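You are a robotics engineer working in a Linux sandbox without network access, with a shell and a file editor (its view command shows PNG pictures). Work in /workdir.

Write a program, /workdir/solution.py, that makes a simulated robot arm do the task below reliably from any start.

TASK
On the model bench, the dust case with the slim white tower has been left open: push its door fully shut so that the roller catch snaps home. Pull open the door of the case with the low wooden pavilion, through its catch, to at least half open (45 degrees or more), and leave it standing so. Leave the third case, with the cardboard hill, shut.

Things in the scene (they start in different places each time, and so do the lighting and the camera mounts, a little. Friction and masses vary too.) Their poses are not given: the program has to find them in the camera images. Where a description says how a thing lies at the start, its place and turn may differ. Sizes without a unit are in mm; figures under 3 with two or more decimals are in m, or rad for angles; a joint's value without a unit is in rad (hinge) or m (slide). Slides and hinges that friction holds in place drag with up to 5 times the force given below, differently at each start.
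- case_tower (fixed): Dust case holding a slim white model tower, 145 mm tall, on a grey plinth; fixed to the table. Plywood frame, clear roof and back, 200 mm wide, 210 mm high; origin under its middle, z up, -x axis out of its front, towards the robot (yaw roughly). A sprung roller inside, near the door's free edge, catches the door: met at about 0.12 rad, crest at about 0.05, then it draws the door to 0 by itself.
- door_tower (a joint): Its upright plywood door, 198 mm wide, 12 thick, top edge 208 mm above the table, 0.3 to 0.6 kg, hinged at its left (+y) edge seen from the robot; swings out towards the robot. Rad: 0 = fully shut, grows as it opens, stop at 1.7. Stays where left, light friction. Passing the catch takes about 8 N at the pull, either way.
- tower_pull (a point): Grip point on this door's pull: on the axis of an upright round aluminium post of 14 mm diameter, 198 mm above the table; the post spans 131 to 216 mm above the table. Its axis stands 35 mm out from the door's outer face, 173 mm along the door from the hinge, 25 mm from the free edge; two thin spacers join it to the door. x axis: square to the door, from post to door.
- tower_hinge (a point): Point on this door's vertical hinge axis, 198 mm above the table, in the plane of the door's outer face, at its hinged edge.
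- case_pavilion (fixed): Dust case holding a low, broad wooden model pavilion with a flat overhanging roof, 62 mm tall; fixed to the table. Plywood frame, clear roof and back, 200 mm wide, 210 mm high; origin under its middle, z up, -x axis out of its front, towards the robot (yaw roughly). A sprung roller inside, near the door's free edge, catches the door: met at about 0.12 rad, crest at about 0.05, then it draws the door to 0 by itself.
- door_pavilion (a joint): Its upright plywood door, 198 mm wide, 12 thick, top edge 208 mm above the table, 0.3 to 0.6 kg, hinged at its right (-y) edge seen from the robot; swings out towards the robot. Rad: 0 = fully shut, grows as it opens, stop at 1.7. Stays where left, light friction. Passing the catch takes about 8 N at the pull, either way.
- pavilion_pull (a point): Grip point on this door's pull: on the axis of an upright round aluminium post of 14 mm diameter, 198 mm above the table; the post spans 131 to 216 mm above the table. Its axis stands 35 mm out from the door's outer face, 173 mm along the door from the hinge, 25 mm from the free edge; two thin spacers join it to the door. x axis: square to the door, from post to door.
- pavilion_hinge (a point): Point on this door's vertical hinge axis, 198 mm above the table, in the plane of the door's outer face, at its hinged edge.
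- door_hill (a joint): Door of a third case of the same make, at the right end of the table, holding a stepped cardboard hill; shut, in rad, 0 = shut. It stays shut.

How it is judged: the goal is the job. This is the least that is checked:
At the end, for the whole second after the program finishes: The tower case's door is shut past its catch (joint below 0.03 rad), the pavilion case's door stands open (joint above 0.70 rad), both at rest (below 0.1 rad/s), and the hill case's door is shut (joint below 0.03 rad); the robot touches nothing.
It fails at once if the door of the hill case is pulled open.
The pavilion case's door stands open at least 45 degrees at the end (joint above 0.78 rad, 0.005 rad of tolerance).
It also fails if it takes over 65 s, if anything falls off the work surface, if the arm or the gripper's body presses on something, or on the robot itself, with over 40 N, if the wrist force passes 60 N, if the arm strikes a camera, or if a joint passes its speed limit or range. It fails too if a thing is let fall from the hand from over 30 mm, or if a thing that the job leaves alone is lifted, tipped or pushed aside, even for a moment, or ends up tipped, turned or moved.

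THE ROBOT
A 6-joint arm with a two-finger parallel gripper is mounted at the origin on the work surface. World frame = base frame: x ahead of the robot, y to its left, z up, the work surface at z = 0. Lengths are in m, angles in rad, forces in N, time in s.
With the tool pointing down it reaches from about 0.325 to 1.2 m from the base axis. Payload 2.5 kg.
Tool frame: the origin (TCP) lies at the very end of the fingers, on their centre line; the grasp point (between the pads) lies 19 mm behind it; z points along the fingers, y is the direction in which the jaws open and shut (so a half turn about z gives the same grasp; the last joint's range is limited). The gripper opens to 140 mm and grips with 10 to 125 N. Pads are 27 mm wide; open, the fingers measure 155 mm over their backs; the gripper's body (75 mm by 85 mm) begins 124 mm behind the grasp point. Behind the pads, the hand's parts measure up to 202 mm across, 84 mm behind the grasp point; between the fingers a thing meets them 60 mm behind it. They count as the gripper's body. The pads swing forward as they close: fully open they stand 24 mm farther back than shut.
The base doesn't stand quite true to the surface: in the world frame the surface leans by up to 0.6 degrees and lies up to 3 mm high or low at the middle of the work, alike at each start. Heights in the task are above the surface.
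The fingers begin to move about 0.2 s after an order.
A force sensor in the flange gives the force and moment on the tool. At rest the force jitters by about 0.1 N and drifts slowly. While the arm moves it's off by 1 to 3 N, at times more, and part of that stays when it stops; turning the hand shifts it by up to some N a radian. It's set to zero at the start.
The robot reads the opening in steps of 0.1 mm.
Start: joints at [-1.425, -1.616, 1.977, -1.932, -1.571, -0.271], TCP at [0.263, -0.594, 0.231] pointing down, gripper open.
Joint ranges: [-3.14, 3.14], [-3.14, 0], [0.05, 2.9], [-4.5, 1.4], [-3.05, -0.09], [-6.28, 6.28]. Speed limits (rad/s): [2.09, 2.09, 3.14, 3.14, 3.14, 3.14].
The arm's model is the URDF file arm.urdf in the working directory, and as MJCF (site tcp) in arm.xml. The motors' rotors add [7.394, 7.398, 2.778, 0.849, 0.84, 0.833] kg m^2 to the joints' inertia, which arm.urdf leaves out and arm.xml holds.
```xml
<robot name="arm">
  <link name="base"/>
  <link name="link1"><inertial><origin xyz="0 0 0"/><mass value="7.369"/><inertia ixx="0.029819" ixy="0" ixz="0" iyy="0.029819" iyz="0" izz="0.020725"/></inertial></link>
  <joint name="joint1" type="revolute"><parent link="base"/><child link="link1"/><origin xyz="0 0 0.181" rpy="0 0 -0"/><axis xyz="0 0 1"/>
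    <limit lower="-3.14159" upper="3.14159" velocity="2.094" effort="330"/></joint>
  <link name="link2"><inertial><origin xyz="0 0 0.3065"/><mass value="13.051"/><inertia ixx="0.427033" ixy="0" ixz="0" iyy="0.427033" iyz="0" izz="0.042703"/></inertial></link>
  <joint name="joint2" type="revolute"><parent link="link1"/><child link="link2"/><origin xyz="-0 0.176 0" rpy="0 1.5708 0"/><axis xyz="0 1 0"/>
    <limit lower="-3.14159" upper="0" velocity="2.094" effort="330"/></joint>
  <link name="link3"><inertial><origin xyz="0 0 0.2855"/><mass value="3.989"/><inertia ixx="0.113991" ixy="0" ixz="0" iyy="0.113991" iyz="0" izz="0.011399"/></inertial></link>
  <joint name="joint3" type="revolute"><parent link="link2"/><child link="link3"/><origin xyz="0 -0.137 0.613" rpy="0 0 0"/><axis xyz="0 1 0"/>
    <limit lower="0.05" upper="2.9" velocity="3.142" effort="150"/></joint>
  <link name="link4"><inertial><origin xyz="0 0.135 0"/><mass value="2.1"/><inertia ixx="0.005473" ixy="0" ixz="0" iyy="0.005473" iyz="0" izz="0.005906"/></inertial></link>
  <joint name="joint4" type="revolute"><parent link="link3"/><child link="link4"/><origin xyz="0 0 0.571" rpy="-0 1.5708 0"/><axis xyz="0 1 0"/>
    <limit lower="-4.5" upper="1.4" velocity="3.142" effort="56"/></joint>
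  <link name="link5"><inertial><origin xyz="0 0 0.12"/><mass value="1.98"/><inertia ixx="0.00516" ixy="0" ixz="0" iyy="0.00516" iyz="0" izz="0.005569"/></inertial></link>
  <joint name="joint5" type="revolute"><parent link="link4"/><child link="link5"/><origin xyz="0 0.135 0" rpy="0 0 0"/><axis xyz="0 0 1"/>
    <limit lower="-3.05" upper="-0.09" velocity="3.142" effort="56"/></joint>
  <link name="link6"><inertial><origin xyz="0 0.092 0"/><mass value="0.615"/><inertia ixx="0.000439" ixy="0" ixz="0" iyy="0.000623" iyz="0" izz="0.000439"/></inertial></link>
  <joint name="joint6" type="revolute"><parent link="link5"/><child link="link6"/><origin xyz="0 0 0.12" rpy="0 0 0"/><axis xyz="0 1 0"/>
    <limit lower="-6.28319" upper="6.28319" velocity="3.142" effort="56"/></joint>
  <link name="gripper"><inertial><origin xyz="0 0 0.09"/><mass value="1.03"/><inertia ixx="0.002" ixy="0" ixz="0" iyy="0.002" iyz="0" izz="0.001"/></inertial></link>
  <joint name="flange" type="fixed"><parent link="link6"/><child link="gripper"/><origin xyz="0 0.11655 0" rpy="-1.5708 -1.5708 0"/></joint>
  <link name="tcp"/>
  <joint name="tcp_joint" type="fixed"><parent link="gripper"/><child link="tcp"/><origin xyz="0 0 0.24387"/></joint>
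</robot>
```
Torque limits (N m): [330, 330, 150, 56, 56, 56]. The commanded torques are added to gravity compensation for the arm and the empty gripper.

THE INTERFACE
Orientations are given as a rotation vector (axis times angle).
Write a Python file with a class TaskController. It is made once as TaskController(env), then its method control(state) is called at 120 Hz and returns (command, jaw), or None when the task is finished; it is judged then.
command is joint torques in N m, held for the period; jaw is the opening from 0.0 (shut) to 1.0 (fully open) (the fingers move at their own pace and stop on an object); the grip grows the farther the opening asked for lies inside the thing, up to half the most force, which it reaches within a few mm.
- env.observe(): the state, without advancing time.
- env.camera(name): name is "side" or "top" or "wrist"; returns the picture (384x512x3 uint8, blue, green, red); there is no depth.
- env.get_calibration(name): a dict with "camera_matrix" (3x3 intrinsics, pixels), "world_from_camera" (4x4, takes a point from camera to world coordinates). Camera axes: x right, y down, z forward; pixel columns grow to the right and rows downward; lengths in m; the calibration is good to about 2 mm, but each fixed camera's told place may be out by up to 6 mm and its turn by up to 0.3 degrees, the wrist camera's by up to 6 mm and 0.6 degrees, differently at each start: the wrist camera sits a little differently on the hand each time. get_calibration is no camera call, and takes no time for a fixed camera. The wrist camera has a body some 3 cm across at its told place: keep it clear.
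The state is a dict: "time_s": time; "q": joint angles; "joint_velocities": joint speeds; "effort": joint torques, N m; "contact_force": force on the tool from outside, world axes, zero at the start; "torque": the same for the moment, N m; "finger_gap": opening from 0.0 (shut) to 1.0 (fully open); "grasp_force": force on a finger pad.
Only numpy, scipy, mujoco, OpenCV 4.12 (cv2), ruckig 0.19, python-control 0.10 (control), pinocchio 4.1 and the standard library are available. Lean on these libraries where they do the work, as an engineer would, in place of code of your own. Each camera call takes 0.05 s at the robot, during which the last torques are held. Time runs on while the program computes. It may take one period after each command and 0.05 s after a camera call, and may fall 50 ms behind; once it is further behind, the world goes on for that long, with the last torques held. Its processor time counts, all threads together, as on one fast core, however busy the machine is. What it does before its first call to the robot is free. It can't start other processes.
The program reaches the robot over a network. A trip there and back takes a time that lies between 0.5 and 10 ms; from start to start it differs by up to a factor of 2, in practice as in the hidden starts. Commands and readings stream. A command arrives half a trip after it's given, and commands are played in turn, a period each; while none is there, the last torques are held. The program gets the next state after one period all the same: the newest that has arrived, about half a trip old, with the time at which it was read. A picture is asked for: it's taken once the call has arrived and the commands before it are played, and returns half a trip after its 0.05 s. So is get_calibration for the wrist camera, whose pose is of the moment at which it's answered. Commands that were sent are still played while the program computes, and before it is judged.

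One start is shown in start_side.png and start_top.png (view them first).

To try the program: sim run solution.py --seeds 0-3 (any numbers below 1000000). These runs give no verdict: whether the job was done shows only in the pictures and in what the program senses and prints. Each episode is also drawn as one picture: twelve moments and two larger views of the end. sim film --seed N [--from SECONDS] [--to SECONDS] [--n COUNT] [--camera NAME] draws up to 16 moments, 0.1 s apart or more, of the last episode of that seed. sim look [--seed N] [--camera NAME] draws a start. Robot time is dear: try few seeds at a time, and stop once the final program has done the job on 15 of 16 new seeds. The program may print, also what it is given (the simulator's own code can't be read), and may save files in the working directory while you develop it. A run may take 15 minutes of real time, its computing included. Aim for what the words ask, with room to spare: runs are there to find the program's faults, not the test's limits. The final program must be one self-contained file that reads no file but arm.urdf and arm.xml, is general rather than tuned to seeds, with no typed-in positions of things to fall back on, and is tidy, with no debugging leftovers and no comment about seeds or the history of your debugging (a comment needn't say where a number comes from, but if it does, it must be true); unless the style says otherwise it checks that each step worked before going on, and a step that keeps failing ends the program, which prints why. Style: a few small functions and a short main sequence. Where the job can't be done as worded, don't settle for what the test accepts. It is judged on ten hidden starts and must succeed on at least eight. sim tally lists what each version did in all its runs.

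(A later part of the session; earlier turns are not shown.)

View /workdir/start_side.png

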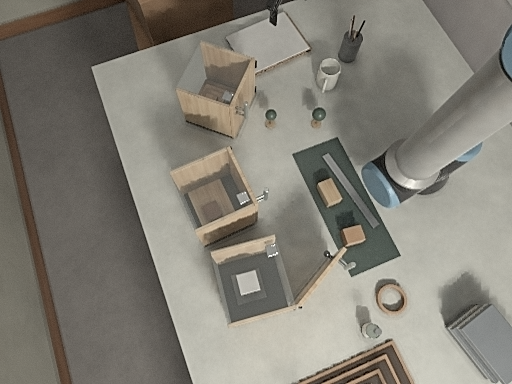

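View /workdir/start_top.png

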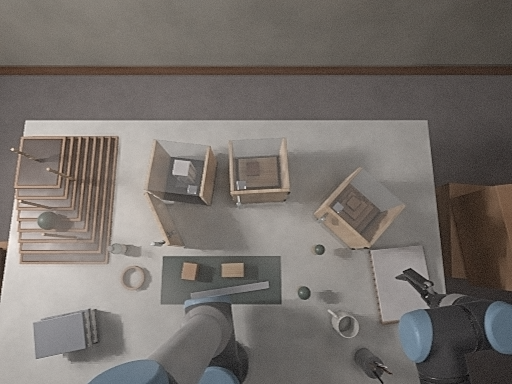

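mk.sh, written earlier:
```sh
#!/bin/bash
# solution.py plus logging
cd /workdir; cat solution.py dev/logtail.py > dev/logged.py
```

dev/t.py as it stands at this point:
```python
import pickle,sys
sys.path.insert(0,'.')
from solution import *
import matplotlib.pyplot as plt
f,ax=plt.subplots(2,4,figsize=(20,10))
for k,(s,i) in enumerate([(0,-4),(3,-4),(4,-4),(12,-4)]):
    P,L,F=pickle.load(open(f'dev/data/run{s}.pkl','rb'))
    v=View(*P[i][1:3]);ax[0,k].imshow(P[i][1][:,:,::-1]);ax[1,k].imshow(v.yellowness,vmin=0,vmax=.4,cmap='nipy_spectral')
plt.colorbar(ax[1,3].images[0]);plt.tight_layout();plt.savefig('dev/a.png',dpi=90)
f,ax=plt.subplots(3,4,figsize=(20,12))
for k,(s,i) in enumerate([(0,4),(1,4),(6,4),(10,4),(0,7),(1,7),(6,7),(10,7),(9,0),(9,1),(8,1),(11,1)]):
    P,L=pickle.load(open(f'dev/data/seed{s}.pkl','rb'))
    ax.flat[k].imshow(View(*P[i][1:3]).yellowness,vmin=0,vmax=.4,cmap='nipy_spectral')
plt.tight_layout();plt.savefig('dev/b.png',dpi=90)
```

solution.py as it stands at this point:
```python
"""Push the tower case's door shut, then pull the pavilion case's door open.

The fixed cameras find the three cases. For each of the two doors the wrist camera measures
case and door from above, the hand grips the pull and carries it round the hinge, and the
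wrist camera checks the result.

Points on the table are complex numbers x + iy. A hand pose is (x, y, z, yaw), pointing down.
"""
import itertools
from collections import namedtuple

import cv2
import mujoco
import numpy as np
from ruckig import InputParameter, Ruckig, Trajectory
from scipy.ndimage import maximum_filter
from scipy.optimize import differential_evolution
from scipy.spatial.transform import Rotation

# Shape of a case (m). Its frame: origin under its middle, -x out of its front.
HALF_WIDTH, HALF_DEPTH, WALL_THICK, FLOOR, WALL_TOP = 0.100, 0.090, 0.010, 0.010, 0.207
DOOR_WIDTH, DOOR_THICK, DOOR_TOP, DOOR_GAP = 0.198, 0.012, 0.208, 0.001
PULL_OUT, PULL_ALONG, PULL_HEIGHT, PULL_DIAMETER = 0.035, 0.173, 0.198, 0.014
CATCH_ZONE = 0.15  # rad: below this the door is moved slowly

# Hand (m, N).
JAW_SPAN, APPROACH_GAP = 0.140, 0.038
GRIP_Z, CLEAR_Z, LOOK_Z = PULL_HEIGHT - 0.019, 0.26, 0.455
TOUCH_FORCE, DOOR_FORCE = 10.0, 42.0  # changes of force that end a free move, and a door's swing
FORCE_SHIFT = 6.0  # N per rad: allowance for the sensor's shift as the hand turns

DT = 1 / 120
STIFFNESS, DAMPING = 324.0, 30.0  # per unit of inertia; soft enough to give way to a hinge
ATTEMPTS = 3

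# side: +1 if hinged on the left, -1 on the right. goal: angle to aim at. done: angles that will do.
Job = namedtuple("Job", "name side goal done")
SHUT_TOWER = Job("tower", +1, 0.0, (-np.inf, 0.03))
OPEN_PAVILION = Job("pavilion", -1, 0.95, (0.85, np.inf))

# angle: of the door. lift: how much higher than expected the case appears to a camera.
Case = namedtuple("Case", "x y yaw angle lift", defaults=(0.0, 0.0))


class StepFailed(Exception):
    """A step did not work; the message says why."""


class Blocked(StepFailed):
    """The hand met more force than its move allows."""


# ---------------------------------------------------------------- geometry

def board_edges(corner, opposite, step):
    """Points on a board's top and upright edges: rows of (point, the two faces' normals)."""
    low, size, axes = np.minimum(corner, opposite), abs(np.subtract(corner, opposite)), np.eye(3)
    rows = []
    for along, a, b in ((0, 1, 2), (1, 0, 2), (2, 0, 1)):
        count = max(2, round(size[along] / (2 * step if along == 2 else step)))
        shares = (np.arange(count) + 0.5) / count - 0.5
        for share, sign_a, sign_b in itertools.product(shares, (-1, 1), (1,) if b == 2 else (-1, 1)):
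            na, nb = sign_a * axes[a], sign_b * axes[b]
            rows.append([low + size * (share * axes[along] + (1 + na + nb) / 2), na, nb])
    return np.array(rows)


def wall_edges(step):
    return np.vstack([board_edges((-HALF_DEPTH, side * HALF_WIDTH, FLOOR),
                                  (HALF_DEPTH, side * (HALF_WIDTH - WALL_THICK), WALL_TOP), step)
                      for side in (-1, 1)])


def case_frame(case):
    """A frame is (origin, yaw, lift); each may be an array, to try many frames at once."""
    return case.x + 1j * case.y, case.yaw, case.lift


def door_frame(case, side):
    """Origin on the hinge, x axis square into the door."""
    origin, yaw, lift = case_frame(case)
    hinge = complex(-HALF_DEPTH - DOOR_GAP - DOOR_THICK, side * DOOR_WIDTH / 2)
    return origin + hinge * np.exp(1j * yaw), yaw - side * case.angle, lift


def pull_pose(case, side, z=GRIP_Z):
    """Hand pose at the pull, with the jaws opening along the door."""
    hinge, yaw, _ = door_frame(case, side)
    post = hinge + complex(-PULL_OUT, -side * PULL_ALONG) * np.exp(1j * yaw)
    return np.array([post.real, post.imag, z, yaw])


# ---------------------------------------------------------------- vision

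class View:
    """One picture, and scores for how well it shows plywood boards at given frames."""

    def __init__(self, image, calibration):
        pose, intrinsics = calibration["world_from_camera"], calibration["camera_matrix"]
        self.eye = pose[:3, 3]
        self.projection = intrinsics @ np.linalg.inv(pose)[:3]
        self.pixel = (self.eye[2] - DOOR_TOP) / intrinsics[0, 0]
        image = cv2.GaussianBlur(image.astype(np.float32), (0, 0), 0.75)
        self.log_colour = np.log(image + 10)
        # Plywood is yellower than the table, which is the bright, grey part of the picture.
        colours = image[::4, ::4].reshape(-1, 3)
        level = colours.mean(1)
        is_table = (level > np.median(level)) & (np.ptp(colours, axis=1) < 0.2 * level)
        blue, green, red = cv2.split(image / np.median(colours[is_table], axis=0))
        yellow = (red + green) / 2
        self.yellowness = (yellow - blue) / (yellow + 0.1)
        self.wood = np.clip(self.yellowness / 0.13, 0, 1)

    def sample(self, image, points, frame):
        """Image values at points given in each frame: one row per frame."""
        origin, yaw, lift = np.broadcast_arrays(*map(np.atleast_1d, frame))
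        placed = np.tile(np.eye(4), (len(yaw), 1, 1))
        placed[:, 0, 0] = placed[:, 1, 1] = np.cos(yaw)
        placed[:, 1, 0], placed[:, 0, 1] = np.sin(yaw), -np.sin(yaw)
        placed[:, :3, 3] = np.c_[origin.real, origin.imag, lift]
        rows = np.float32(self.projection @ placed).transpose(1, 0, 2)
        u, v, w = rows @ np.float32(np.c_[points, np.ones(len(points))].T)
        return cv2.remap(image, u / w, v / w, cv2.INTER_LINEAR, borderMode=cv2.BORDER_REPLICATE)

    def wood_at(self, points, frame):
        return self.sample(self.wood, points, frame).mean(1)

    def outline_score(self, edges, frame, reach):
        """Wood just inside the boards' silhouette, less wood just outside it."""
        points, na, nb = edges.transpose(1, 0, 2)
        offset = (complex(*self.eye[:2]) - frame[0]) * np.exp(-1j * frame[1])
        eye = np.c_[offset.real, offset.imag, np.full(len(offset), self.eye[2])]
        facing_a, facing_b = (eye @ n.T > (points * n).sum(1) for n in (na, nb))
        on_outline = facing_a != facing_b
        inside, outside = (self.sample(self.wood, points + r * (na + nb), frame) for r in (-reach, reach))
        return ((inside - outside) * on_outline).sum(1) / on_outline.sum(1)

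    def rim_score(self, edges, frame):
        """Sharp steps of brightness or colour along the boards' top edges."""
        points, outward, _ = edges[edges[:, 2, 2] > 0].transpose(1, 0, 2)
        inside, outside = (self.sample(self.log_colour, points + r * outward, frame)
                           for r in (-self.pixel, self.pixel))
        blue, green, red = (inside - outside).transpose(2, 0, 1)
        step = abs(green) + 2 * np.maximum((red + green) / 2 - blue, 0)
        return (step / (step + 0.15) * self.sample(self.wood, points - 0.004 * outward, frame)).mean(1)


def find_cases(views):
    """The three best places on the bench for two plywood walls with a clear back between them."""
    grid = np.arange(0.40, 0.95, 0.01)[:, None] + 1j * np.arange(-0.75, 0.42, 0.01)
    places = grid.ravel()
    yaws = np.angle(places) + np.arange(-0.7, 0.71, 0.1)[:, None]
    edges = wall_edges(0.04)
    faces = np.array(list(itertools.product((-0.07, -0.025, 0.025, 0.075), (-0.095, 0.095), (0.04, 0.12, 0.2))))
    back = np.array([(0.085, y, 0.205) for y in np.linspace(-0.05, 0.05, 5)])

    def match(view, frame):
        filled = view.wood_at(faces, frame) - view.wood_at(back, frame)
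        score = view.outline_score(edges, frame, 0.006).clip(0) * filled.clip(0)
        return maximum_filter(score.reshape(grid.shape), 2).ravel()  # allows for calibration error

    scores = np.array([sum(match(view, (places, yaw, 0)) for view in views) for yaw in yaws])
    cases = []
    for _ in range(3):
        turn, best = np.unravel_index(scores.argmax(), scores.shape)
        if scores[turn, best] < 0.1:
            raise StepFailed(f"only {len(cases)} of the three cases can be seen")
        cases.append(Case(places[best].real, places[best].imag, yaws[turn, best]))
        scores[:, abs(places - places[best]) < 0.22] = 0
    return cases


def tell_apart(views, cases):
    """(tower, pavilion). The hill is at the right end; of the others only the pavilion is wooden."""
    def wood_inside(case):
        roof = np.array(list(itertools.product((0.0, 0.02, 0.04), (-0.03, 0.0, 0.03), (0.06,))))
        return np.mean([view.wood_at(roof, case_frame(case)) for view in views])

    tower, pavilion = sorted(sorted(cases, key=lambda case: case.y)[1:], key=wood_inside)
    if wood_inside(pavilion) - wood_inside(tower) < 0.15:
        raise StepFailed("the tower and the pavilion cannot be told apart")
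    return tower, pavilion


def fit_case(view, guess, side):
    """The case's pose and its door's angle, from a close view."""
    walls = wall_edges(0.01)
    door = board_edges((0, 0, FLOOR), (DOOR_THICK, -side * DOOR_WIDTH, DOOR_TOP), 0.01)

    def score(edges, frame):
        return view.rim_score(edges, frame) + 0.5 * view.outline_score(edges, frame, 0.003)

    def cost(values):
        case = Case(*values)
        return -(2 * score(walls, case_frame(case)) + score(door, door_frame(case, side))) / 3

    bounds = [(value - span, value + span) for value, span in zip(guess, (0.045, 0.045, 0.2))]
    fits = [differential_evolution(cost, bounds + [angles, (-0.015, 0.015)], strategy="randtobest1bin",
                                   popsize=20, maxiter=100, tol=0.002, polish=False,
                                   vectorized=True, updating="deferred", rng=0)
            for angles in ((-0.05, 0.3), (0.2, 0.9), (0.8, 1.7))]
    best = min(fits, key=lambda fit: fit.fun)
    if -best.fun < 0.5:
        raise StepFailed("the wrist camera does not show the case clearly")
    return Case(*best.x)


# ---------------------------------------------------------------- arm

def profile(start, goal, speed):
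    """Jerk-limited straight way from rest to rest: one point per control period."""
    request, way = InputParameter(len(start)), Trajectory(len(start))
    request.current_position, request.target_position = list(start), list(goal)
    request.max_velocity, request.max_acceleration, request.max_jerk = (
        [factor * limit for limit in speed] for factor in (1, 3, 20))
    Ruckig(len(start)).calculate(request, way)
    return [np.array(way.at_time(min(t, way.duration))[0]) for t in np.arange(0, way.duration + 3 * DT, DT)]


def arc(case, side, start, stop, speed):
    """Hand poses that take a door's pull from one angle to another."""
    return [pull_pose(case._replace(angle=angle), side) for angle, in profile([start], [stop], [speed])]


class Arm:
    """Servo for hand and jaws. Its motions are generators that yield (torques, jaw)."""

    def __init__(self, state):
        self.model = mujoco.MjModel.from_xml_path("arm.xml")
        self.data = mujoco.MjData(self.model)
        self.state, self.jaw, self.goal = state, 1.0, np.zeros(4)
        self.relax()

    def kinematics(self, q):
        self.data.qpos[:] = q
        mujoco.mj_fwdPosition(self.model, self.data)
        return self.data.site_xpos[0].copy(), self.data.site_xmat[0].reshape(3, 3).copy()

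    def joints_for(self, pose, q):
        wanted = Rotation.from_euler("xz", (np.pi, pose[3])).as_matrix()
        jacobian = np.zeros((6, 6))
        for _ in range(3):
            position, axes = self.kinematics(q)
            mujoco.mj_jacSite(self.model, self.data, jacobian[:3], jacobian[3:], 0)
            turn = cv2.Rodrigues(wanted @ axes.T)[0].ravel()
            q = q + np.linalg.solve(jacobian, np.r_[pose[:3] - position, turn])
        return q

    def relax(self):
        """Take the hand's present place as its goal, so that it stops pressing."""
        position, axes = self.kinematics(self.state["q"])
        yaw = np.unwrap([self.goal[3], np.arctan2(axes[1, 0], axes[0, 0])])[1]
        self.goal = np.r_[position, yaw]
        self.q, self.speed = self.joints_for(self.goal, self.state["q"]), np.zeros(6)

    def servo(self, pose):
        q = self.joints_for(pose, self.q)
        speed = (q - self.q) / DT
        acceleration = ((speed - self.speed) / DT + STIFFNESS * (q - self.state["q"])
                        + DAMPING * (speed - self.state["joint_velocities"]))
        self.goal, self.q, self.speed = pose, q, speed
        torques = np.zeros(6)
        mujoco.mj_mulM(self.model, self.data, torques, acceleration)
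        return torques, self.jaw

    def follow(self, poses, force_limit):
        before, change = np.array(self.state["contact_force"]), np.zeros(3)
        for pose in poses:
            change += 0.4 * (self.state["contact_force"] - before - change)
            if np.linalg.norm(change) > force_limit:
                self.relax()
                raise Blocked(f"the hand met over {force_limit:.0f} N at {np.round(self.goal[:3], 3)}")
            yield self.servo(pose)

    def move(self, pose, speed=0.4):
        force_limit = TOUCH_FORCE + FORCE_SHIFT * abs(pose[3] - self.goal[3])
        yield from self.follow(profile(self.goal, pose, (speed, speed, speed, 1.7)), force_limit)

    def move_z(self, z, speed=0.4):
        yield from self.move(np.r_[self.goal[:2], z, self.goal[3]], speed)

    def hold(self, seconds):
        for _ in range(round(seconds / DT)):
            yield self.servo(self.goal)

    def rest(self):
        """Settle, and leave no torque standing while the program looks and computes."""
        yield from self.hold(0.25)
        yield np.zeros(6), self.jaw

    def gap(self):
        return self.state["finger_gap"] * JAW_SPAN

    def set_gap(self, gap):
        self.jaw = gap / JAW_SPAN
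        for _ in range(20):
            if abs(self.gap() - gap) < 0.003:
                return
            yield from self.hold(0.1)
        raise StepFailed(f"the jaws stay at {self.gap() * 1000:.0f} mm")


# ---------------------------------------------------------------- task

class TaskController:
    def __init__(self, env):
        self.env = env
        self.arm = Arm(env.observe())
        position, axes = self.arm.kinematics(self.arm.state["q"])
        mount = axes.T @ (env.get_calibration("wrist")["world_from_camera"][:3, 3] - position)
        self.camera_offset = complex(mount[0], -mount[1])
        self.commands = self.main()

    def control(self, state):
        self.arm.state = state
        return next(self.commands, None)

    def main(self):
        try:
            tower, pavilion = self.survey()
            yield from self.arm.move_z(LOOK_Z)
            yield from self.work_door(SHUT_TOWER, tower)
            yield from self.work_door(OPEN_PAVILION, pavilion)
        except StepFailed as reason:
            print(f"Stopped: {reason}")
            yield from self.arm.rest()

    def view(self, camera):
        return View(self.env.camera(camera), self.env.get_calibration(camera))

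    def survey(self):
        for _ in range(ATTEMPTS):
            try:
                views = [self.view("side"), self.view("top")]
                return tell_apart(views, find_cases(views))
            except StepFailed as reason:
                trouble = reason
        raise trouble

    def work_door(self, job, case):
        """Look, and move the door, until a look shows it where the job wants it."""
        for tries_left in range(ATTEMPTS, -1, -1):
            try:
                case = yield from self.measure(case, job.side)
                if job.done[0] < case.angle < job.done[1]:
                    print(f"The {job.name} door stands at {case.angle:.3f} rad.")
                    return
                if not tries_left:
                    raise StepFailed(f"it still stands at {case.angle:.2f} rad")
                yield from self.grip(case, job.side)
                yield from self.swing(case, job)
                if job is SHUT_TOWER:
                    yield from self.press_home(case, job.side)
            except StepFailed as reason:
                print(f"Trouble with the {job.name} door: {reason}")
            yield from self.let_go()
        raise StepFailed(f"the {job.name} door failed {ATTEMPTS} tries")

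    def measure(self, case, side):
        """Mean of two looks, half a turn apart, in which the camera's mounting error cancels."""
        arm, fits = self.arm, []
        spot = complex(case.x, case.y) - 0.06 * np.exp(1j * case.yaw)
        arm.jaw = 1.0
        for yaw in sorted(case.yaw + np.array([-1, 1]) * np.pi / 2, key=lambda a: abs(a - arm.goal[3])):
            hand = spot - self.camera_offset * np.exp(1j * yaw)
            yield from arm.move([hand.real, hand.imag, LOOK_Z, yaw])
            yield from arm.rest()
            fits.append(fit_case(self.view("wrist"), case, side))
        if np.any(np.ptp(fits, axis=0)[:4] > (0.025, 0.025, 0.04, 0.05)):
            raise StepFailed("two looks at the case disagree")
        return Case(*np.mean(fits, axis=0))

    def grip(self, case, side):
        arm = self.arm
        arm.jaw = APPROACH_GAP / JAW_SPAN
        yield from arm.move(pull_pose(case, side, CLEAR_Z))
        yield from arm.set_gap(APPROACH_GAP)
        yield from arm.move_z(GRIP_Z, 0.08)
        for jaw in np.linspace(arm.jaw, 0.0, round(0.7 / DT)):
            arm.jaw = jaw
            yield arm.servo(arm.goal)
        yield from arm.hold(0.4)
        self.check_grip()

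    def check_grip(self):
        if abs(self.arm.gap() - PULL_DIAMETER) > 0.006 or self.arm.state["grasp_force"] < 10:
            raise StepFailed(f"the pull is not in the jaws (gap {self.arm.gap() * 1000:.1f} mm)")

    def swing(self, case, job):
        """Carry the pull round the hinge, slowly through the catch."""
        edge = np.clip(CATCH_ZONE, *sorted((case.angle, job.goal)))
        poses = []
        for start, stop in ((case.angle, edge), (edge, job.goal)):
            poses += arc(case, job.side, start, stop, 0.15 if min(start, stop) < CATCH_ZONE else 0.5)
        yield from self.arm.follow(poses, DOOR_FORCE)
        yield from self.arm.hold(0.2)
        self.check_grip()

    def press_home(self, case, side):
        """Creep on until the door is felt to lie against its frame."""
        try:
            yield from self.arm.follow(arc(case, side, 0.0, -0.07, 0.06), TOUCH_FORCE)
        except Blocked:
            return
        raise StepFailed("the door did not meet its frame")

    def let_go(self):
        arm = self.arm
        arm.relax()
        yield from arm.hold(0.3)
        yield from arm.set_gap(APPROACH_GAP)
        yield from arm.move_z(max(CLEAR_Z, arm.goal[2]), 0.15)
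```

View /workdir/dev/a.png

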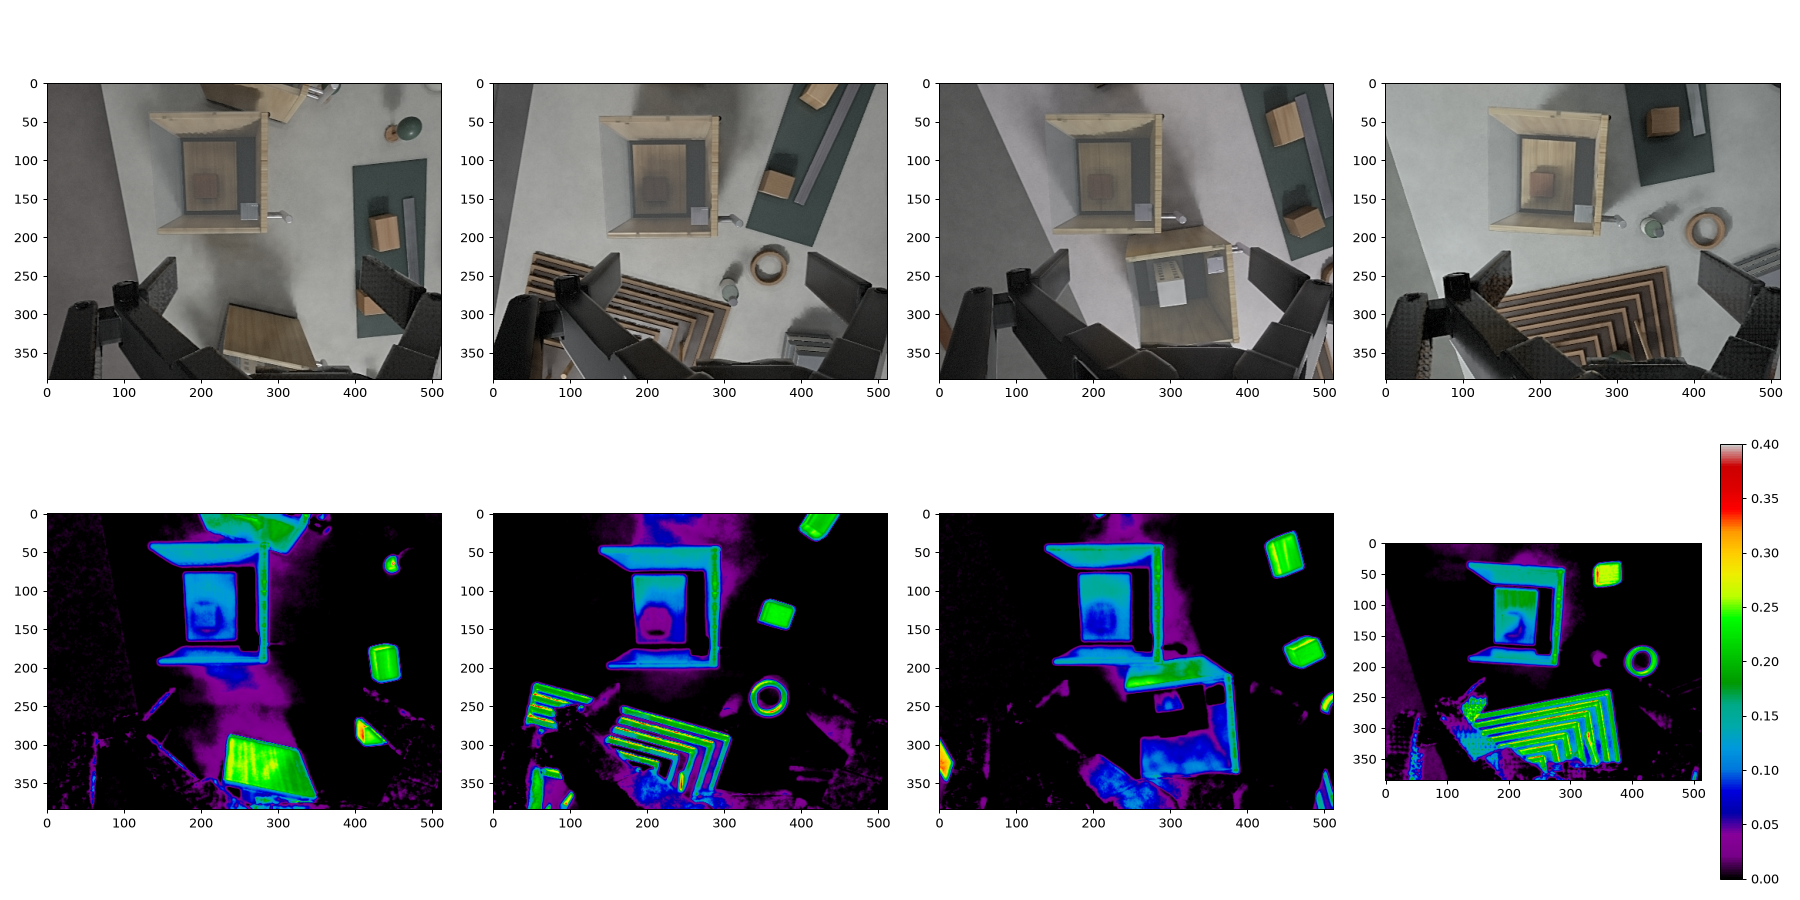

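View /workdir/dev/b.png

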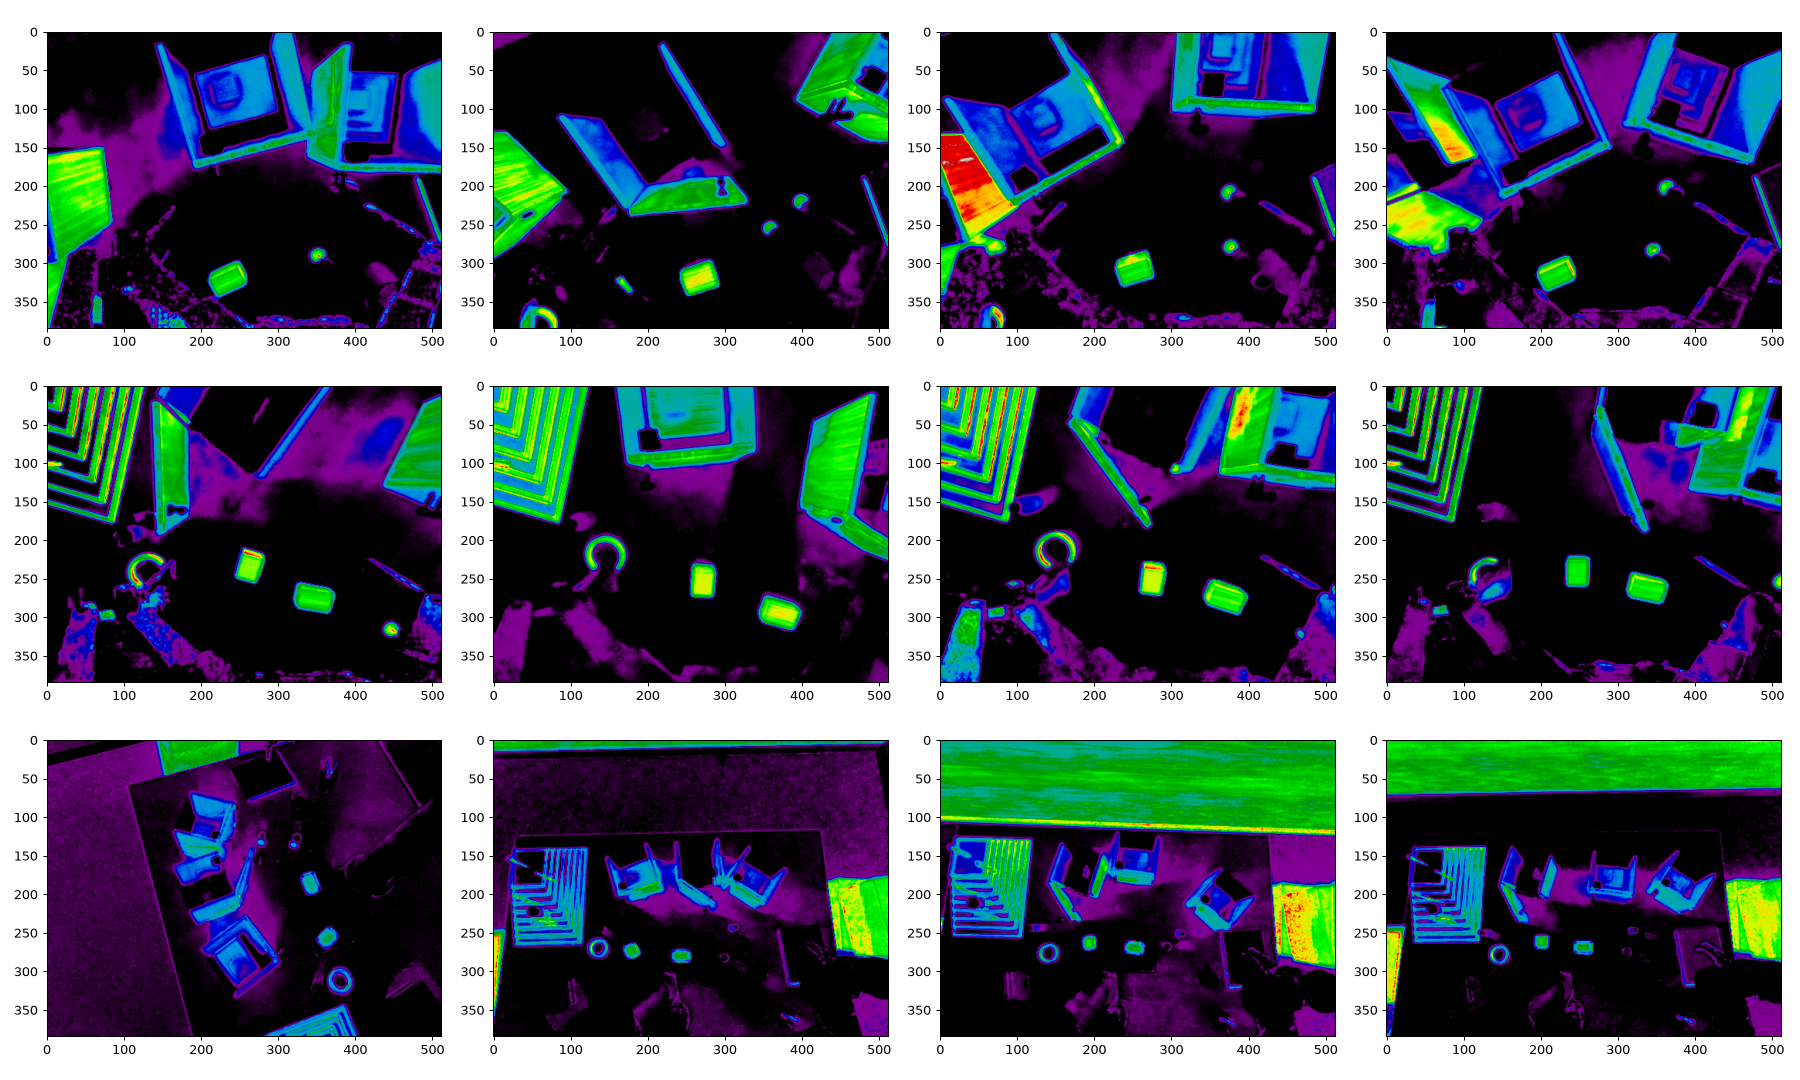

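```bash
cd /workdir; python3 - <<'E'
s=open('solution.py').read()
def rep(a,b):
    global s
    assert s.count(a)==1,a
    s=s.replace(a,b)
rep('''        self.yellowness = (yellow - blue) / (yellow + 0.1)
        self.wood = np.clip(self.yellowness / 0.13, 0, 1)
''','''        self.wood = np.clip((yellow - blue) / (yellow + 0.1) / 0.13, 0, 1)
''')
rep('''    return Case(*best.x)
''','''    return Case(*best.x)


def free_angle(view, case, side):
    """How far a shut door can swing before it meets something wooden on the table."""
    angles, radii = np.arange(0.3, 1.2, 0.005), np.linspace(0.04, DOOR_WIDTH + 0.002, 80)
    foot = np.array([(0, -side * radius, 0.005) for radius in radii])
    wooden = view.sample(view.wood, foot, door_frame(case._replace(angle=angles), side)) > 0.9
    in_sight = np.outer(np.sin(angles), radii) > 0.045  # nearer in, the door's top hides the table
    return angles[(wooden & in_sight).any(1)].min(initial=angles[-1])


def keep_clear(job, looks):
    """The opening job, cut short of anything that stands in the door's way."""
    free = np.mean([free_angle(view, case, job.side) for view, case in looks])
    goal = min(job.goal, free - 0.02)
    if goal < job.done[0] + 0.005:
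        raise StepFailed(f"it would push a thing on the table aside at {np.degrees(free):.0f} degrees")
    return job._replace(goal=goal)


def agreed_case(looks):
    fits = [case for _, case in looks]
    if np.any(np.ptp(fits, axis=0)[:4] > (0.025, 0.025, 0.04, 0.05)):
        raise StepFailed("two looks at the case disagree")
    return Case(*np.mean(fits, axis=0))
''')
rep('Job("pavilion", -1, 0.95, (0.85, np.inf))','Job("pavilion", -1, 0.95, (np.pi / 4, np.inf))')
i=s.index('    def work_door(');j=s.index('    def grip(')
s=s[:i]+'''    def work_door(self, job, case):
        """Look, and move the door, until a look shows it where the job wants it."""
        for tries_left in range(ATTEMPTS, -1, -1):
            try:
                looks = yield from self.look(case, job.side)
                case = agreed_case(looks)
                if job.done[0] < case.angle < job.done[1]:
                    print(f"The {job.name} door stands at {case.angle:.3f} rad.")
                    return
                if case.angle < CATCH_ZONE < job.goal:
                    job = keep_clear(job, looks)
                if not tries_left:
                    raise StepFailed(f"it still stands at {case.angle:.2f} rad")
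                yield from self.grip(case, job.side)
                yield from self.swing(case, job)
                if job is SHUT_TOWER:
                    yield from self.press_home(case, job.side)
            except StepFailed as reason:
                trouble = f"the {job.name} door: {reason}"
                print(f"Trouble with {trouble}")
            yield from self.let_go()
        raise StepFailed(f"gave up on {trouble}")

    def look(self, case, side):
        """Two (view, fit) pairs, half a turn apart: in their mean the camera's mounting error cancels."""
        arm, looks = self.arm, []
        spot = complex(case.x, case.y) - 0.06 * np.exp(1j * case.yaw)
        arm.jaw = 1.0
        for yaw in sorted(case.yaw + np.array([-1, 1]) * np.pi / 2, key=lambda a: abs(a - arm.goal[3])):
            hand = spot - self.camera_offset * np.exp(1j * yaw)
            yield from arm.move([hand.real, hand.imag, LOOK_Z, yaw])
            yield from arm.rest()
            view = self.view("wrist")
            looks.append((view, fit_case(view, case, side)))
        return looks

'''+s[j:]
rep('''case and door from above, the hand grips the pull and carries it round the hinge, and the
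wrist camera checks the result.
''','''case and door from above, the hand grips the pull and carries it round the hinge, and the
wrist camera checks the result. A door is not opened into wooden things lying on the table.
''')
open('solution.py','w').write(s)
E
cat > dev/t.py <<'E'
import pickle,sys
sys.path.insert(0,'.')
from solution import *
for s in (0,3,4,12):
    P,L,F=pickle.load(open(f'dev/data/run{s}.pkl','rb'))
    print(s,[free_angle(View(*P[i][1:3]),Case(*F[i][0]),-1) for i in (-4,-3)])
E
python3 dev/t.py; dev/mk.sh; for s in 3 10 13; do sim run dev/logged.py --seeds $s; mv dev/data/r1*.pkl dev/data/runb$s.pkl; done
```

```text
0 [np.float64(1.1950000000000007), np.float64(1.1950000000000007)]
3 [np.float64(0.7450000000000003), np.float64(0.7600000000000005)]
4 [np.float64(1.1950000000000007), np.float64(1.1950000000000007)]
12 [np.float64(1.1950000000000007), np.float64(1.1950000000000007)]
seed 3: ran (42.45 s, 3.17 s of it while the program computed)
  peaks (forces smoothed over 0.04 s; joint_speed as a share of its limit): {'wrist_N': 17.3, 'joint_speed': 0.58}
  printed:
    fit [ 0.6742 -0.1596 -0.1365  0.5082  0.001 ] pull [ 0.4537 -0.1648]
    fit [ 0.6699 -0.1604 -0.1374  0.506   0.0016] pull [ 0.4496 -0.1657]
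    t 11.0 gap 11.8 grip 61 F tool [-0.5756  1.8431 -0.5894] dev mm [ 0.1496  0.2557 -0.2524]
    t 14.0 gap 11.8 grip 61 F tool [-2.1925  2.9457  1.7478] dev mm [-0.4783  0.7844  0.1527]
    fit [ 0.6695 -0.1599 -0.1375 -0.0067 -0.0009] pull [ 0.5238 -0.2147]
    fit [ 0.6737 -0.1591 -0.1339 -0.0054 -0.0002] pull [ 0.5279 -0.2144]
    The tower door stands at -0.006 rad.
    fit [ 0.6079  0.1811  0.2964 -0.0072  0.0065] pull [0.4555 0.2122]
    fit [ 0.6043  0.1789  0.2965 -0.0094  0.0063] pull [0.4522 0.2101]
    Trouble with the pavilion door: it would push a thing on the table aside at 43 degrees
    fit [ 0.6041  0.179   0.2986 -0.0092  0.0063] pull [0.4519 0.2099]
    fit [ 0.6076  0.1809  0.2954 -0.0098  0.007 ] pull [0.4555 0.2123]
    Trouble with the pavilion door: it would push a thing on the table aside at 43 degrees
    fit [ 0.6077  0.181   0.2948 -0.0064  0.0063] pull [0.4552 0.2122]
    fit [ 0.6041  0.1789  0.2974 -0.0108  0.0062] pull [0.4522 0.2101]
    Trouble with the pavilion door: it would push a thing on the table aside at 43 degrees
    fit [ 0.6043  0.179   0.2974 -0.0081  0.0061] pull [0.4519 0.21  ]
    fit [ 0.608   0.181   0.2936 -0.0043  0.0062] pull [0.4551 0.2122]
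    Trouble with the pavilion door: it would push a thing on the table aside at 43 degrees
    Stopped: gave up on the pavilion door: it would push a thing on the table aside at 43 degrees
seed 3 drawn, picture: /workdir/pics/film_23_3.png
1 run
seed 10: ran (42.8 s, 2.0 s of it while the program computed)
  peaks (forces smoothed over 0.04 s; joint_speed as a share of its limit): {'wrist_N': 21.26, 'joint_speed': 0.57}
  printed:
    fit [ 0.758   0.1114  0.1107  0.9735 -0.0013] pull [0.4905 0.1125]
    fit [ 0.7464  0.1036  0.1103  0.9746 -0.0018] pull [0.4788 0.105 ]
    t 11.9 gap 12.0 grip 61 F tool [ 0.2461  0.3313 -1.1905] dev mm [ 0.136  -0.4556 -0.2799]
    t 15.8 gap 12.0 grip 61 F tool [-0.3347  4.7127  3.2462] dev mm [-0.2253  0.61    0.405 ]
    fit [ 0.7458  0.1037  0.1091 -0.0085 -0.0018] pull [0.6182 0.015 ]
    fit [ 0.7588  0.1113  0.1117  0.0035 -0.0013] pull [0.6293 0.0225]
    The tower door stands at -0.002 rad.
    fit [ 0.7077 -0.1417  0.0864  0.0029 -0.0046] pull [ 0.5634 -0.0801]
    fit [ 0.6945 -0.1492  0.0895 -0.0144 -0.0047] pull [ 0.5529 -0.0871]
    t 31.6 gap 11.8 grip 61 F tool [-0.1381  4.6456 -0.5785] dev mm [-0.0004  0.7869 -0.2789]
    t 35.4 gap 11.8 grip 61 F tool [0.566  9.5546 7.4212] dev mm [1.1979 1.0991 0.5994]
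    fit [ 0.6956 -0.1493  0.092   0.9442 -0.0045] pull [ 0.4355 -0.1993]
    fit [ 0.7078 -0.1422  0.0932  0.9408 -0.0036] pull [ 0.4479 -0.1919]
    The pavilion door stands at 0.943 rad.
seed 10 drawn, picture: /workdir/pics/film_24_10.png
1 run
seed 13: ran (42.09 s, 1.89 s of it while the program computed)
  peaks (forces smoothed over 0.04 s; joint_speed as a share of its limit): {'wrist_N': 17.13, 'joint_speed': 0.61}
  printed:
    fit [ 0.6977 -0.1517 -0.264   0.9938  0.0018] pull [ 0.4487 -0.0492]
    fit [ 0.7074 -0.1508 -0.2642  0.9932  0.0027] pull [ 0.4585 -0.0484]
    t 11.5 gap 11.8 grip 61 F tool [-1.4778  0.4587 -1.7568] dev mm [ 0.0617  0.0553 -0.2357]
    t 15.4 gap 11.8 grip 61 F tool [0.7674 3.9371 4.2516] dev mm [-0.5645  0.5727  0.8215]
    fit [ 0.7073 -0.1506 -0.2624  0.0026  0.003 ] pull [ 0.5545 -0.1861]
    fit [ 0.6982 -0.152  -0.2631  0.004   0.0015] pull [ 0.5451 -0.1873]
    The tower door stands at 0.003 rad.
    fit [ 0.7478  0.0841 -0.1813 -0.0057  0.006 ] pull [0.6264 0.1817]
    fit [ 0.7565  0.0873 -0.1789 -0.0058  0.0061] pull [0.6349 0.1847]
    t 30.9 gap 12.0 grip 61 F tool [ 1.5125  2.45   -1.0522] dev mm [ 0.0163  0.0157 -0.2183]
    t 34.7 gap 12.0 grip 61 F tool [2.0935 7.796  5.5926] dev mm [0.1249 0.884  0.4225]
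    fit [ 0.7573  0.087  -0.1815  0.9518  0.0052] pull [0.4925 0.108 ]
    fit [ 0.7482  0.0846 -0.1842  0.9554  0.0047] pull [0.4831 0.1058]
    The pavilion door stands at 0.954 rad.
seed 13 drawn, picture: /workdir/pics/film_25_13.png
1 run
```

```bash
cd /workdir; sed -i 's/free - 0.02)/free - 0.03)/; s/(0.025, 0.025, 0.04, 0.05)/(0.035, 0.035, 0.04, 0.05)/' solution.py
cat > dev/t.py <<'E'
import pickle,sys,glob
sys.path.insert(0,'.')
import solution
from solution import *
np.set_printoptions(precision=2,suppress=True,linewidth=200)
rng=np.random.default_rng(0)
de=solution.differential_evolution;last=[]
def spy(*a,**k):
    r=de(*a,**k);last.append(-r.fun);return r
solution.differential_evolution=spy
for fn in sorted(glob.glob('dev/data/run*.pkl')):
    P,L,F=pickle.load(open(fn,'rb'));sc=[];err=[]
    for p,(c,side) in list(zip(P[2:],F))[:8]:
        v=View(*p[1:3])
        for k in range(2):
            last.clear();g=c[:3]+rng.uniform(-1,1,3)*[.035,.035,.16]
            f=fit_case(v,g,side);err.append(np.linalg.norm(pull_pose(f,side)[:2]-pull_pose(Case(*c),side)[:2])*1e3)
        sc.append(max(last))
    print(fn,np.array(sc),'max pull change mm with a poor guess',round(max(err),1))
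# kinematic check
q0=np.array([-1.425,-1.616,1.977,-1.932,-1.571,-.271]);vmax=np.zeros(6);lo=q0.copy();hi=q0.copy();rmin=9
for n in range(40):
    arm=Arm({'q':q0});Q=[arm.q];goal=arm.goal
    def go(poses):
        global goal,rmin
        for p in poses: Q.append(arm.joints_for(p,Q[-1]));goal=p;rmin=min(rmin,np.hypot(*p[:2]))
    def mv(p,s=.4): go(profile(goal,p,(s,s,s,1.7)))
    def look(c):
        spot=complex(c.x,c.y)-.06*np.exp(1j*c.yaw)
        for yaw in sorted(c.yaw+np.array([-1,1])*np.pi/2,key=lambda a:abs(a-goal[3])):
            h=spot-complex(.0676,.0165)*np.exp(1j*yaw);mv([h.real,h.imag,LOOK_Z,yaw])
    mv(np.r_[goal[:2],LOOK_Z,goal[3]])
    for side,az,a0,a1 in zip((1,-1),rng.permutation([rng.uniform(.1,.4),rng.uniform(-.4,-.05)]),(rng.uniform(.4,1.3),0),(0,.95)):
        r=rng.choice([.6,.78]);c=Case(r*np.cos(az),r*np.sin(az),az+rng.uniform(-.7,.7),a0)
        look(c);mv(pull_pose(c,side,CLEAR_Z));mv(pull_pose(c,side),.08);go(arc(c,side,a0,a1,.5));mv(np.r_[goal[:2],CLEAR_Z,goal[3]],.15);look(c)
    Q=np.array(Q);vmax=np.maximum(vmax,abs(np.diff(Q,axis=0)).max(0)*120);lo=np.minimum(lo,Q.min(0));hi=np.maximum(hi,Q.max(0))
print(vmax,lo,hi,rmin)
E
OMP_NUM_THREADS=1 python3 dev/t.py; cat solution.py | sed -n 150,420p
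```

```text
dev/data/run0.pkl [0.84 0.87 0.79 0.77 0.74 0.72 0.77 0.8 ] max pull change mm with a poor guess 0.7
dev/data/run12.pkl [0.9  0.92 0.81 0.8  0.79 0.79 0.86 0.88] max pull change mm with a poor guess 0.4
dev/data/run3.pkl [0.81 0.8  0.75 0.76 0.78 0.79 0.82 0.82] max pull change mm with a poor guess 0.3
dev/data/run4.pkl [0.87 0.88 0.79 0.82 0.84 0.82 0.84 0.86] max pull change mm with a poor guess 0.3
dev/data/runb10.pkl [0.84 0.82 0.75 0.76 0.75 0.73 0.75 0.78] max pull change mm with a poor guess 0.7
dev/data/runb13.pkl [0.89 0.91 0.81 0.81 0.81 0.82 0.85 0.86] max pull change mm with a poor guess 0.5
dev/data/runb3.pkl [0.81 0.8  0.75 0.76 0.78 0.79 0.78 0.77] max pull change mm with a poor guess 0.2
[1.12 0.86 1.27 0.72 0.   2.  ] [-1.43 -2.34  1.38 -2.03 -1.57 -2.68] [ 0.34 -1.43  2.48 -1.36 -1.57  2.16] 0.3174755811805138
    places = grid.ravel()
    yaws = np.angle(places) + np.arange(-0.7, 0.71, 0.1)[:, None]
    edges = wall_edges(0.04)
    faces = np.array(list(itertools.product((-0.07, -0.025, 0.025, 0.075), (-0.095, 0.095), (0.04, 0.12, 0.2))))
    back = np.array([(0.085, y, 0.205) for y in np.linspace(-0.05, 0.05, 5)])

    def match(view, frame):
        filled = view.wood_at(faces, frame) - view.wood_at(back, frame)
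        score = view.outline_score(edges, frame, 0.006).clip(0) * filled.clip(0)
        return maximum_filter(score.reshape(grid.shape), 2).ravel()  # allows for calibration error

    scores = np.array([sum(match(view, (places, yaw, 0)) for view in views) for yaw in yaws])
    cases = []
    for _ in range(3):
        turn, best = np.unravel_index(scores.argmax(), scores.shape)
        if scores[turn, best] < 0.1:
            raise StepFailed(f"only {len(cases)} of the three cases can be seen")
        cases.append(Case(places[best].real, places[best].imag, yaws[turn, best]))
        scores[:, abs(places - places[best]) < 0.22] = 0
    return cases


def tell_apart(views, cases):
    """(tower, pavilion). The hill is at the right end; of the others only the pavilion is wooden."""
    def wood_inside(case):
        roof = np.array(list(itertools.product((0.0, 0.02, 0.04), (-0.03, 0.0, 0.03), (0.06,))))
        return np.mean([view.wood_at(roof, case_frame(case)) for view in views])

    tower, pavilion = sorted(sorted(cases, key=lambda case: case.y)[1:], key=wood_inside)
    if wood_inside(pavilion) - wood_inside(tower) < 0.15:
        raise StepFailed("the tower and the pavilion cannot be told apart")
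    return tower, pavilion


def fit_case(view, guess, side):
    """The case's pose and its door's angle, from a close view."""
    walls = wall_edges(0.01)
    door = board_edges((0, 0, FLOOR), (DOOR_THICK, -side * DOOR_WIDTH, DOOR_TOP), 0.01)

    def score(edges, frame):
        return view.rim_score(edges, frame) + 0.5 * view.outline_score(edges, frame, 0.003)

    def cost(values):
        case = Case(*values)
        return -(2 * score(walls, case_frame(case)) + score(door, door_frame(case, side))) / 3

    bounds = [(value - span, value + span) for value, span in zip(guess, (0.045, 0.045, 0.2))]
    fits = [differential_evolution(cost, bounds + [angles, (-0.015, 0.015)], strategy="randtobest1bin",
                                   popsize=20, maxiter=100, tol=0.002, polish=False,
                                   vectorized=True, updating="deferred", rng=0)
            for angles in ((-0.05, 0.3), (0.2, 0.9), (0.8, 1.7))]
    best = min(fits, key=lambda fit: fit.fun)
    if -best.fun < 0.5:
        raise StepFailed("the wrist camera does not show the case clearly")
    return Case(*best.x)


def free_angle(view, case, side):
    """How far a shut door can swing before it meets something wooden on the table."""
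    angles, radii = np.arange(0.3, 1.2, 0.005), np.linspace(0.04, DOOR_WIDTH + 0.002, 80)
    foot = np.array([(0, -side * radius, 0.005) for radius in radii])
    wooden = view.sample(view.wood, foot, door_frame(case._replace(angle=angles), side)) > 0.9
    in_sight = np.outer(np.sin(angles), radii) > 0.045  # nearer in, the door's top hides the table
    return angles[(wooden & in_sight).any(1)].min(initial=angles[-1])


def keep_clear(job, looks):
    """The opening job, cut short of anything that stands in the door's way."""
    free = np.mean([free_angle(view, case, job.side) for view, case in looks])
    goal = min(job.goal, free - 0.03)
    if goal < job.done[0] + 0.005:
        raise StepFailed(f"it would push a thing on the table aside at {np.degrees(free):.0f} degrees")
    return job._replace(goal=goal)


def agreed_case(looks):
    fits = [case for _, case in looks]
    if np.any(np.ptp(fits, axis=0)[:4] > (0.035, 0.035, 0.04, 0.05)):
        raise StepFailed("two looks at the case disagree")
    return Case(*np.mean(fits, axis=0))


# ---------------------------------------------------------------- arm

def profile(start, goal, speed):
    """Jerk-limited straight way from rest to rest: one point per control period."""
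    request, way = InputParameter(len(start)), Trajectory(len(start))
    request.current_position, request.target_position = list(start), list(goal)
    request.max_velocity, request.max_acceleration, request.max_jerk = (
        [factor * limit for limit in speed] for factor in (1, 3, 20))
    Ruckig(len(start)).calculate(request, way)
    return [np.array(way.at_time(min(t, way.duration))[0]) for t in np.arange(0, way.duration + 3 * DT, DT)]


def arc(case, side, start, stop, speed):
    """Hand poses that take a door's pull from one angle to another."""
    return [pull_pose(case._replace(angle=angle), side) for angle, in profile([start], [stop], [speed])]


class Arm:
    """Servo for hand and jaws. Its motions are generators that yield (torques, jaw)."""

    def __init__(self, state):
        self.model = mujoco.MjModel.from_xml_path("arm.xml")
        self.data = mujoco.MjData(self.model)
        self.state, self.jaw, self.goal = state, 1.0, np.zeros(4)
        self.relax()

    def kinematics(self, q):
        self.data.qpos[:] = q
        mujoco.mj_fwdPosition(self.model, self.data)
        return self.data.site_xpos[0].copy(), self.data.site_xmat[0].reshape(3, 3).copy()

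    def joints_for(self, pose, q):
        wanted = Rotation.from_euler("xz", (np.pi, pose[3])).as_matrix()
        jacobian = np.zeros((6, 6))
        for _ in range(3):
            position, axes = self.kinematics(q)
            mujoco.mj_jacSite(self.model, self.data, jacobian[:3], jacobian[3:], 0)
            turn = cv2.Rodrigues(wanted @ axes.T)[0].ravel()
            q = q + np.linalg.solve(jacobian, np.r_[pose[:3] - position, turn])
        return q

    def relax(self):
        """Take the hand's present place as its goal, so that it stops pressing."""
        position, axes = self.kinematics(self.state["q"])
        yaw = np.unwrap([self.goal[3], np.arctan2(axes[1, 0], axes[0, 0])])[1]
        self.goal = np.r_[position, yaw]
        self.q, self.speed = self.joints_for(self.goal, self.state["q"]), np.zeros(6)

    def servo(self, pose):
        q = self.joints_for(pose, self.q)
        speed = (q - self.q) / DT
        acceleration = ((speed - self.speed) / DT + STIFFNESS * (q - self.state["q"])
                        + DAMPING * (speed - self.state["joint_velocities"]))
        self.goal, self.q, self.speed = pose, q, speed
        torques = np.zeros(6)
        mujoco.mj_mulM(self.model, self.data, torques, acceleration)
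        return torques, self.jaw

    def follow(self, poses, force_limit):
        before, change = np.array(self.state["contact_force"]), np.zeros(3)
        for pose in poses:
            change += 0.4 * (self.state["contact_force"] - before - change)
            if np.linalg.norm(change) > force_limit:
                self.relax()
                raise Blocked(f"the hand met over {force_limit:.0f} N at {np.round(self.goal[:3], 3)}")
            yield self.servo(pose)

    def move(self, pose, speed=0.4):
        force_limit = TOUCH_FORCE + FORCE_SHIFT * abs(pose[3] - self.goal[3])
        yield from self.follow(profile(self.goal, pose, (speed, speed, speed, 1.7)), force_limit)

    def move_z(self, z, speed=0.4):
        yield from self.move(np.r_[self.goal[:2], z, self.goal[3]], speed)

    def hold(self, seconds):
        for _ in range(round(seconds / DT)):
            yield self.servo(self.goal)

    def rest(self):
        """Settle, and leave no torque standing while the program looks and computes."""
        yield from self.hold(0.25)
        yield np.zeros(6), self.jaw

    def gap(self):
        return self.state["finger_gap"] * JAW_SPAN

    def set_gap(self, gap):
        self.jaw = gap / JAW_SPAN
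        for _ in range(20):
            if abs(self.gap() - gap) < 0.003:
                return
            yield from self.hold(0.1)
        raise StepFailed(f"the jaws stay at {self.gap() * 1000:.0f} mm")


# ---------------------------------------------------------------- task

class TaskController:
    def __init__(self, env):
        self.env = env
        self.arm = Arm(env.observe())
        position, axes = self.arm.kinematics(self.arm.state["q"])
        mount = axes.T @ (env.get_calibration("wrist")["world_from_camera"][:3, 3] - position)
        self.camera_offset = complex(mount[0], -mount[1])
        self.commands = self.main()

    def control(self, state):
        self.arm.state = state
        return next(self.commands, None)

    def main(self):
        try:
            tower, pavilion = self.survey()
            yield from self.arm.move_z(LOOK_Z)
            yield from self.work_door(SHUT_TOWER, tower)
            yield from self.work_door(OPEN_PAVILION, pavilion)
        except StepFailed as reason:
            print(f"Stopped: {reason}")
            yield from self.arm.rest()

    def view(self, camera):
        return View(self.env.camera(camera), self.env.get_calibration(camera))

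    def survey(self):
        for _ in range(ATTEMPTS):
            try:
                views = [self.view("side"), self.view("top")]
                return tell_apart(views, find_cases(views))
            except StepFailed as reason:
                trouble = reason
        raise trouble

    def work_door(self, job, case):
        """Look, and move the door, until a look shows it where the job wants it."""
        for tries_left in range(ATTEMPTS, -1, -1):
            try:
                looks = yield from self.look(case, job.side)
                case = agreed_case(looks)
                if job.done[0] < case.angle < job.done[1]:
                    print(f"The {job.name} door stands at {case.angle:.3f} rad.")
                    return
                if case.angle < CATCH_ZONE < job.goal:
                    job = keep_clear(job, looks)
                if not tries_left:
                    raise StepFailed(f"it still stands at {case.angle:.2f} rad")
                yield from self.grip(case, job.side)
                yield from self.swing(case, job)
                if job is SHUT_TOWER:
                    yield from self.press_home(case, job.side)
            except StepFailed as reason:
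                trouble = f"the {job.name} door: {reason}"
                print(f"Trouble with {trouble}")
            yield from self.let_go()
        raise StepFailed(f"gave up on {trouble}")

    def look(self, case, side):
        """Two (view, fit) pairs, half a turn apart: in their mean the camera's mounting error cancels."""
        arm, looks = self.arm, []
        spot = complex(case.x, case.y) - 0.06 * np.exp(1j * case.yaw)
        arm.jaw = 1.0
        for yaw in sorted(case.yaw + np.array([-1, 1]) * np.pi / 2, key=lambda a: abs(a - arm.goal[3])):
            hand = spot - self.camera_offset * np.exp(1j * yaw)
            yield from arm.move([hand.real, hand.imag, LOOK_Z, yaw])
            yield from arm.rest()
            view = self.view("wrist")
            looks.append((view, fit_case(view, case, side)))
        return looks

    def grip(self, case, side):
        arm = self.arm
        arm.jaw = APPROACH_GAP / JAW_SPAN
        yield from arm.move(pull_pose(case, side, CLEAR_Z))
        yield from arm.set_gap(APPROACH_GAP)
        yield from arm.move_z(GRIP_Z, 0.08)
        for jaw in np.linspace(arm.jaw, 0.0, round(0.7 / DT)):
            arm.jaw = jaw
            yield arm.servo(arm.goal)
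        yield from arm.hold(0.4)
        self.check_grip()

    def check_grip(self):
        if abs(self.arm.gap() - PULL_DIAMETER) > 0.006 or self.arm.state["grasp_force"] < 10:
            raise StepFailed(f"the pull is not in the jaws (gap {self.arm.gap() * 1000:.1f} mm)")

    def swing(self, case, job):
        """Carry the pull round the hinge, slowly through the catch."""
        edge = np.clip(CATCH_ZONE, *sorted((case.angle, job.goal)))
        poses = []
        for start, stop in ((case.angle, edge), (edge, job.goal)):
```

```bash
cd /workdir; sim run solution.py --seeds 100-103
```

```text
seed 100: ran (42.03 s, 2.21 s of it while the program computed)
  peaks (forces smoothed over 0.04 s; joint_speed as a share of its limit): {'wrist_N': 23.14, 'joint_speed': 0.57}
  printed:
    The tower door stands at -0.002 rad.
    The pavilion door stands at 0.940 rad.
seed 101: ran (41.31 s, 2.17 s of it while the program computed)
  peaks (forces smoothed over 0.04 s; joint_speed as a share of its limit): {'wrist_N': 19.69, 'joint_speed': 0.59}
  printed:
    The tower door stands at 0.004 rad.
    The pavilion door stands at 0.942 rad.
seed 102: ran (42.37 s, 2.33 s of it while the program computed)
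  peaks (forces smoothed over 0.04 s; joint_speed as a share of its limit): {'wrist_N': 20.14, 'joint_speed': 0.57}
  printed:
    The tower door stands at -0.007 rad.
    The pavilion door stands at 0.938 rad.
seed 103: ran (41.93 s, 2.27 s of it while the program computed)
  peaks (forces smoothed over 0.04 s; joint_speed as a share of its limit): {'wrist_N': 19.22, 'joint_speed': 0.58}
  printed:
    The tower door stands at -0.007 rad.
    The pavilion door stands at 0.958 rad.
seed 100 drawn, picture: /workdir/pics/film_29_100.png
seed 101 drawn, picture: /workdir/pics/film_29_101.png
seed 102 drawn, picture: /workdir/pics/film_29_102.png
seed 103 drawn, picture: /workdir/pics/film_29_103.png
4 run
```

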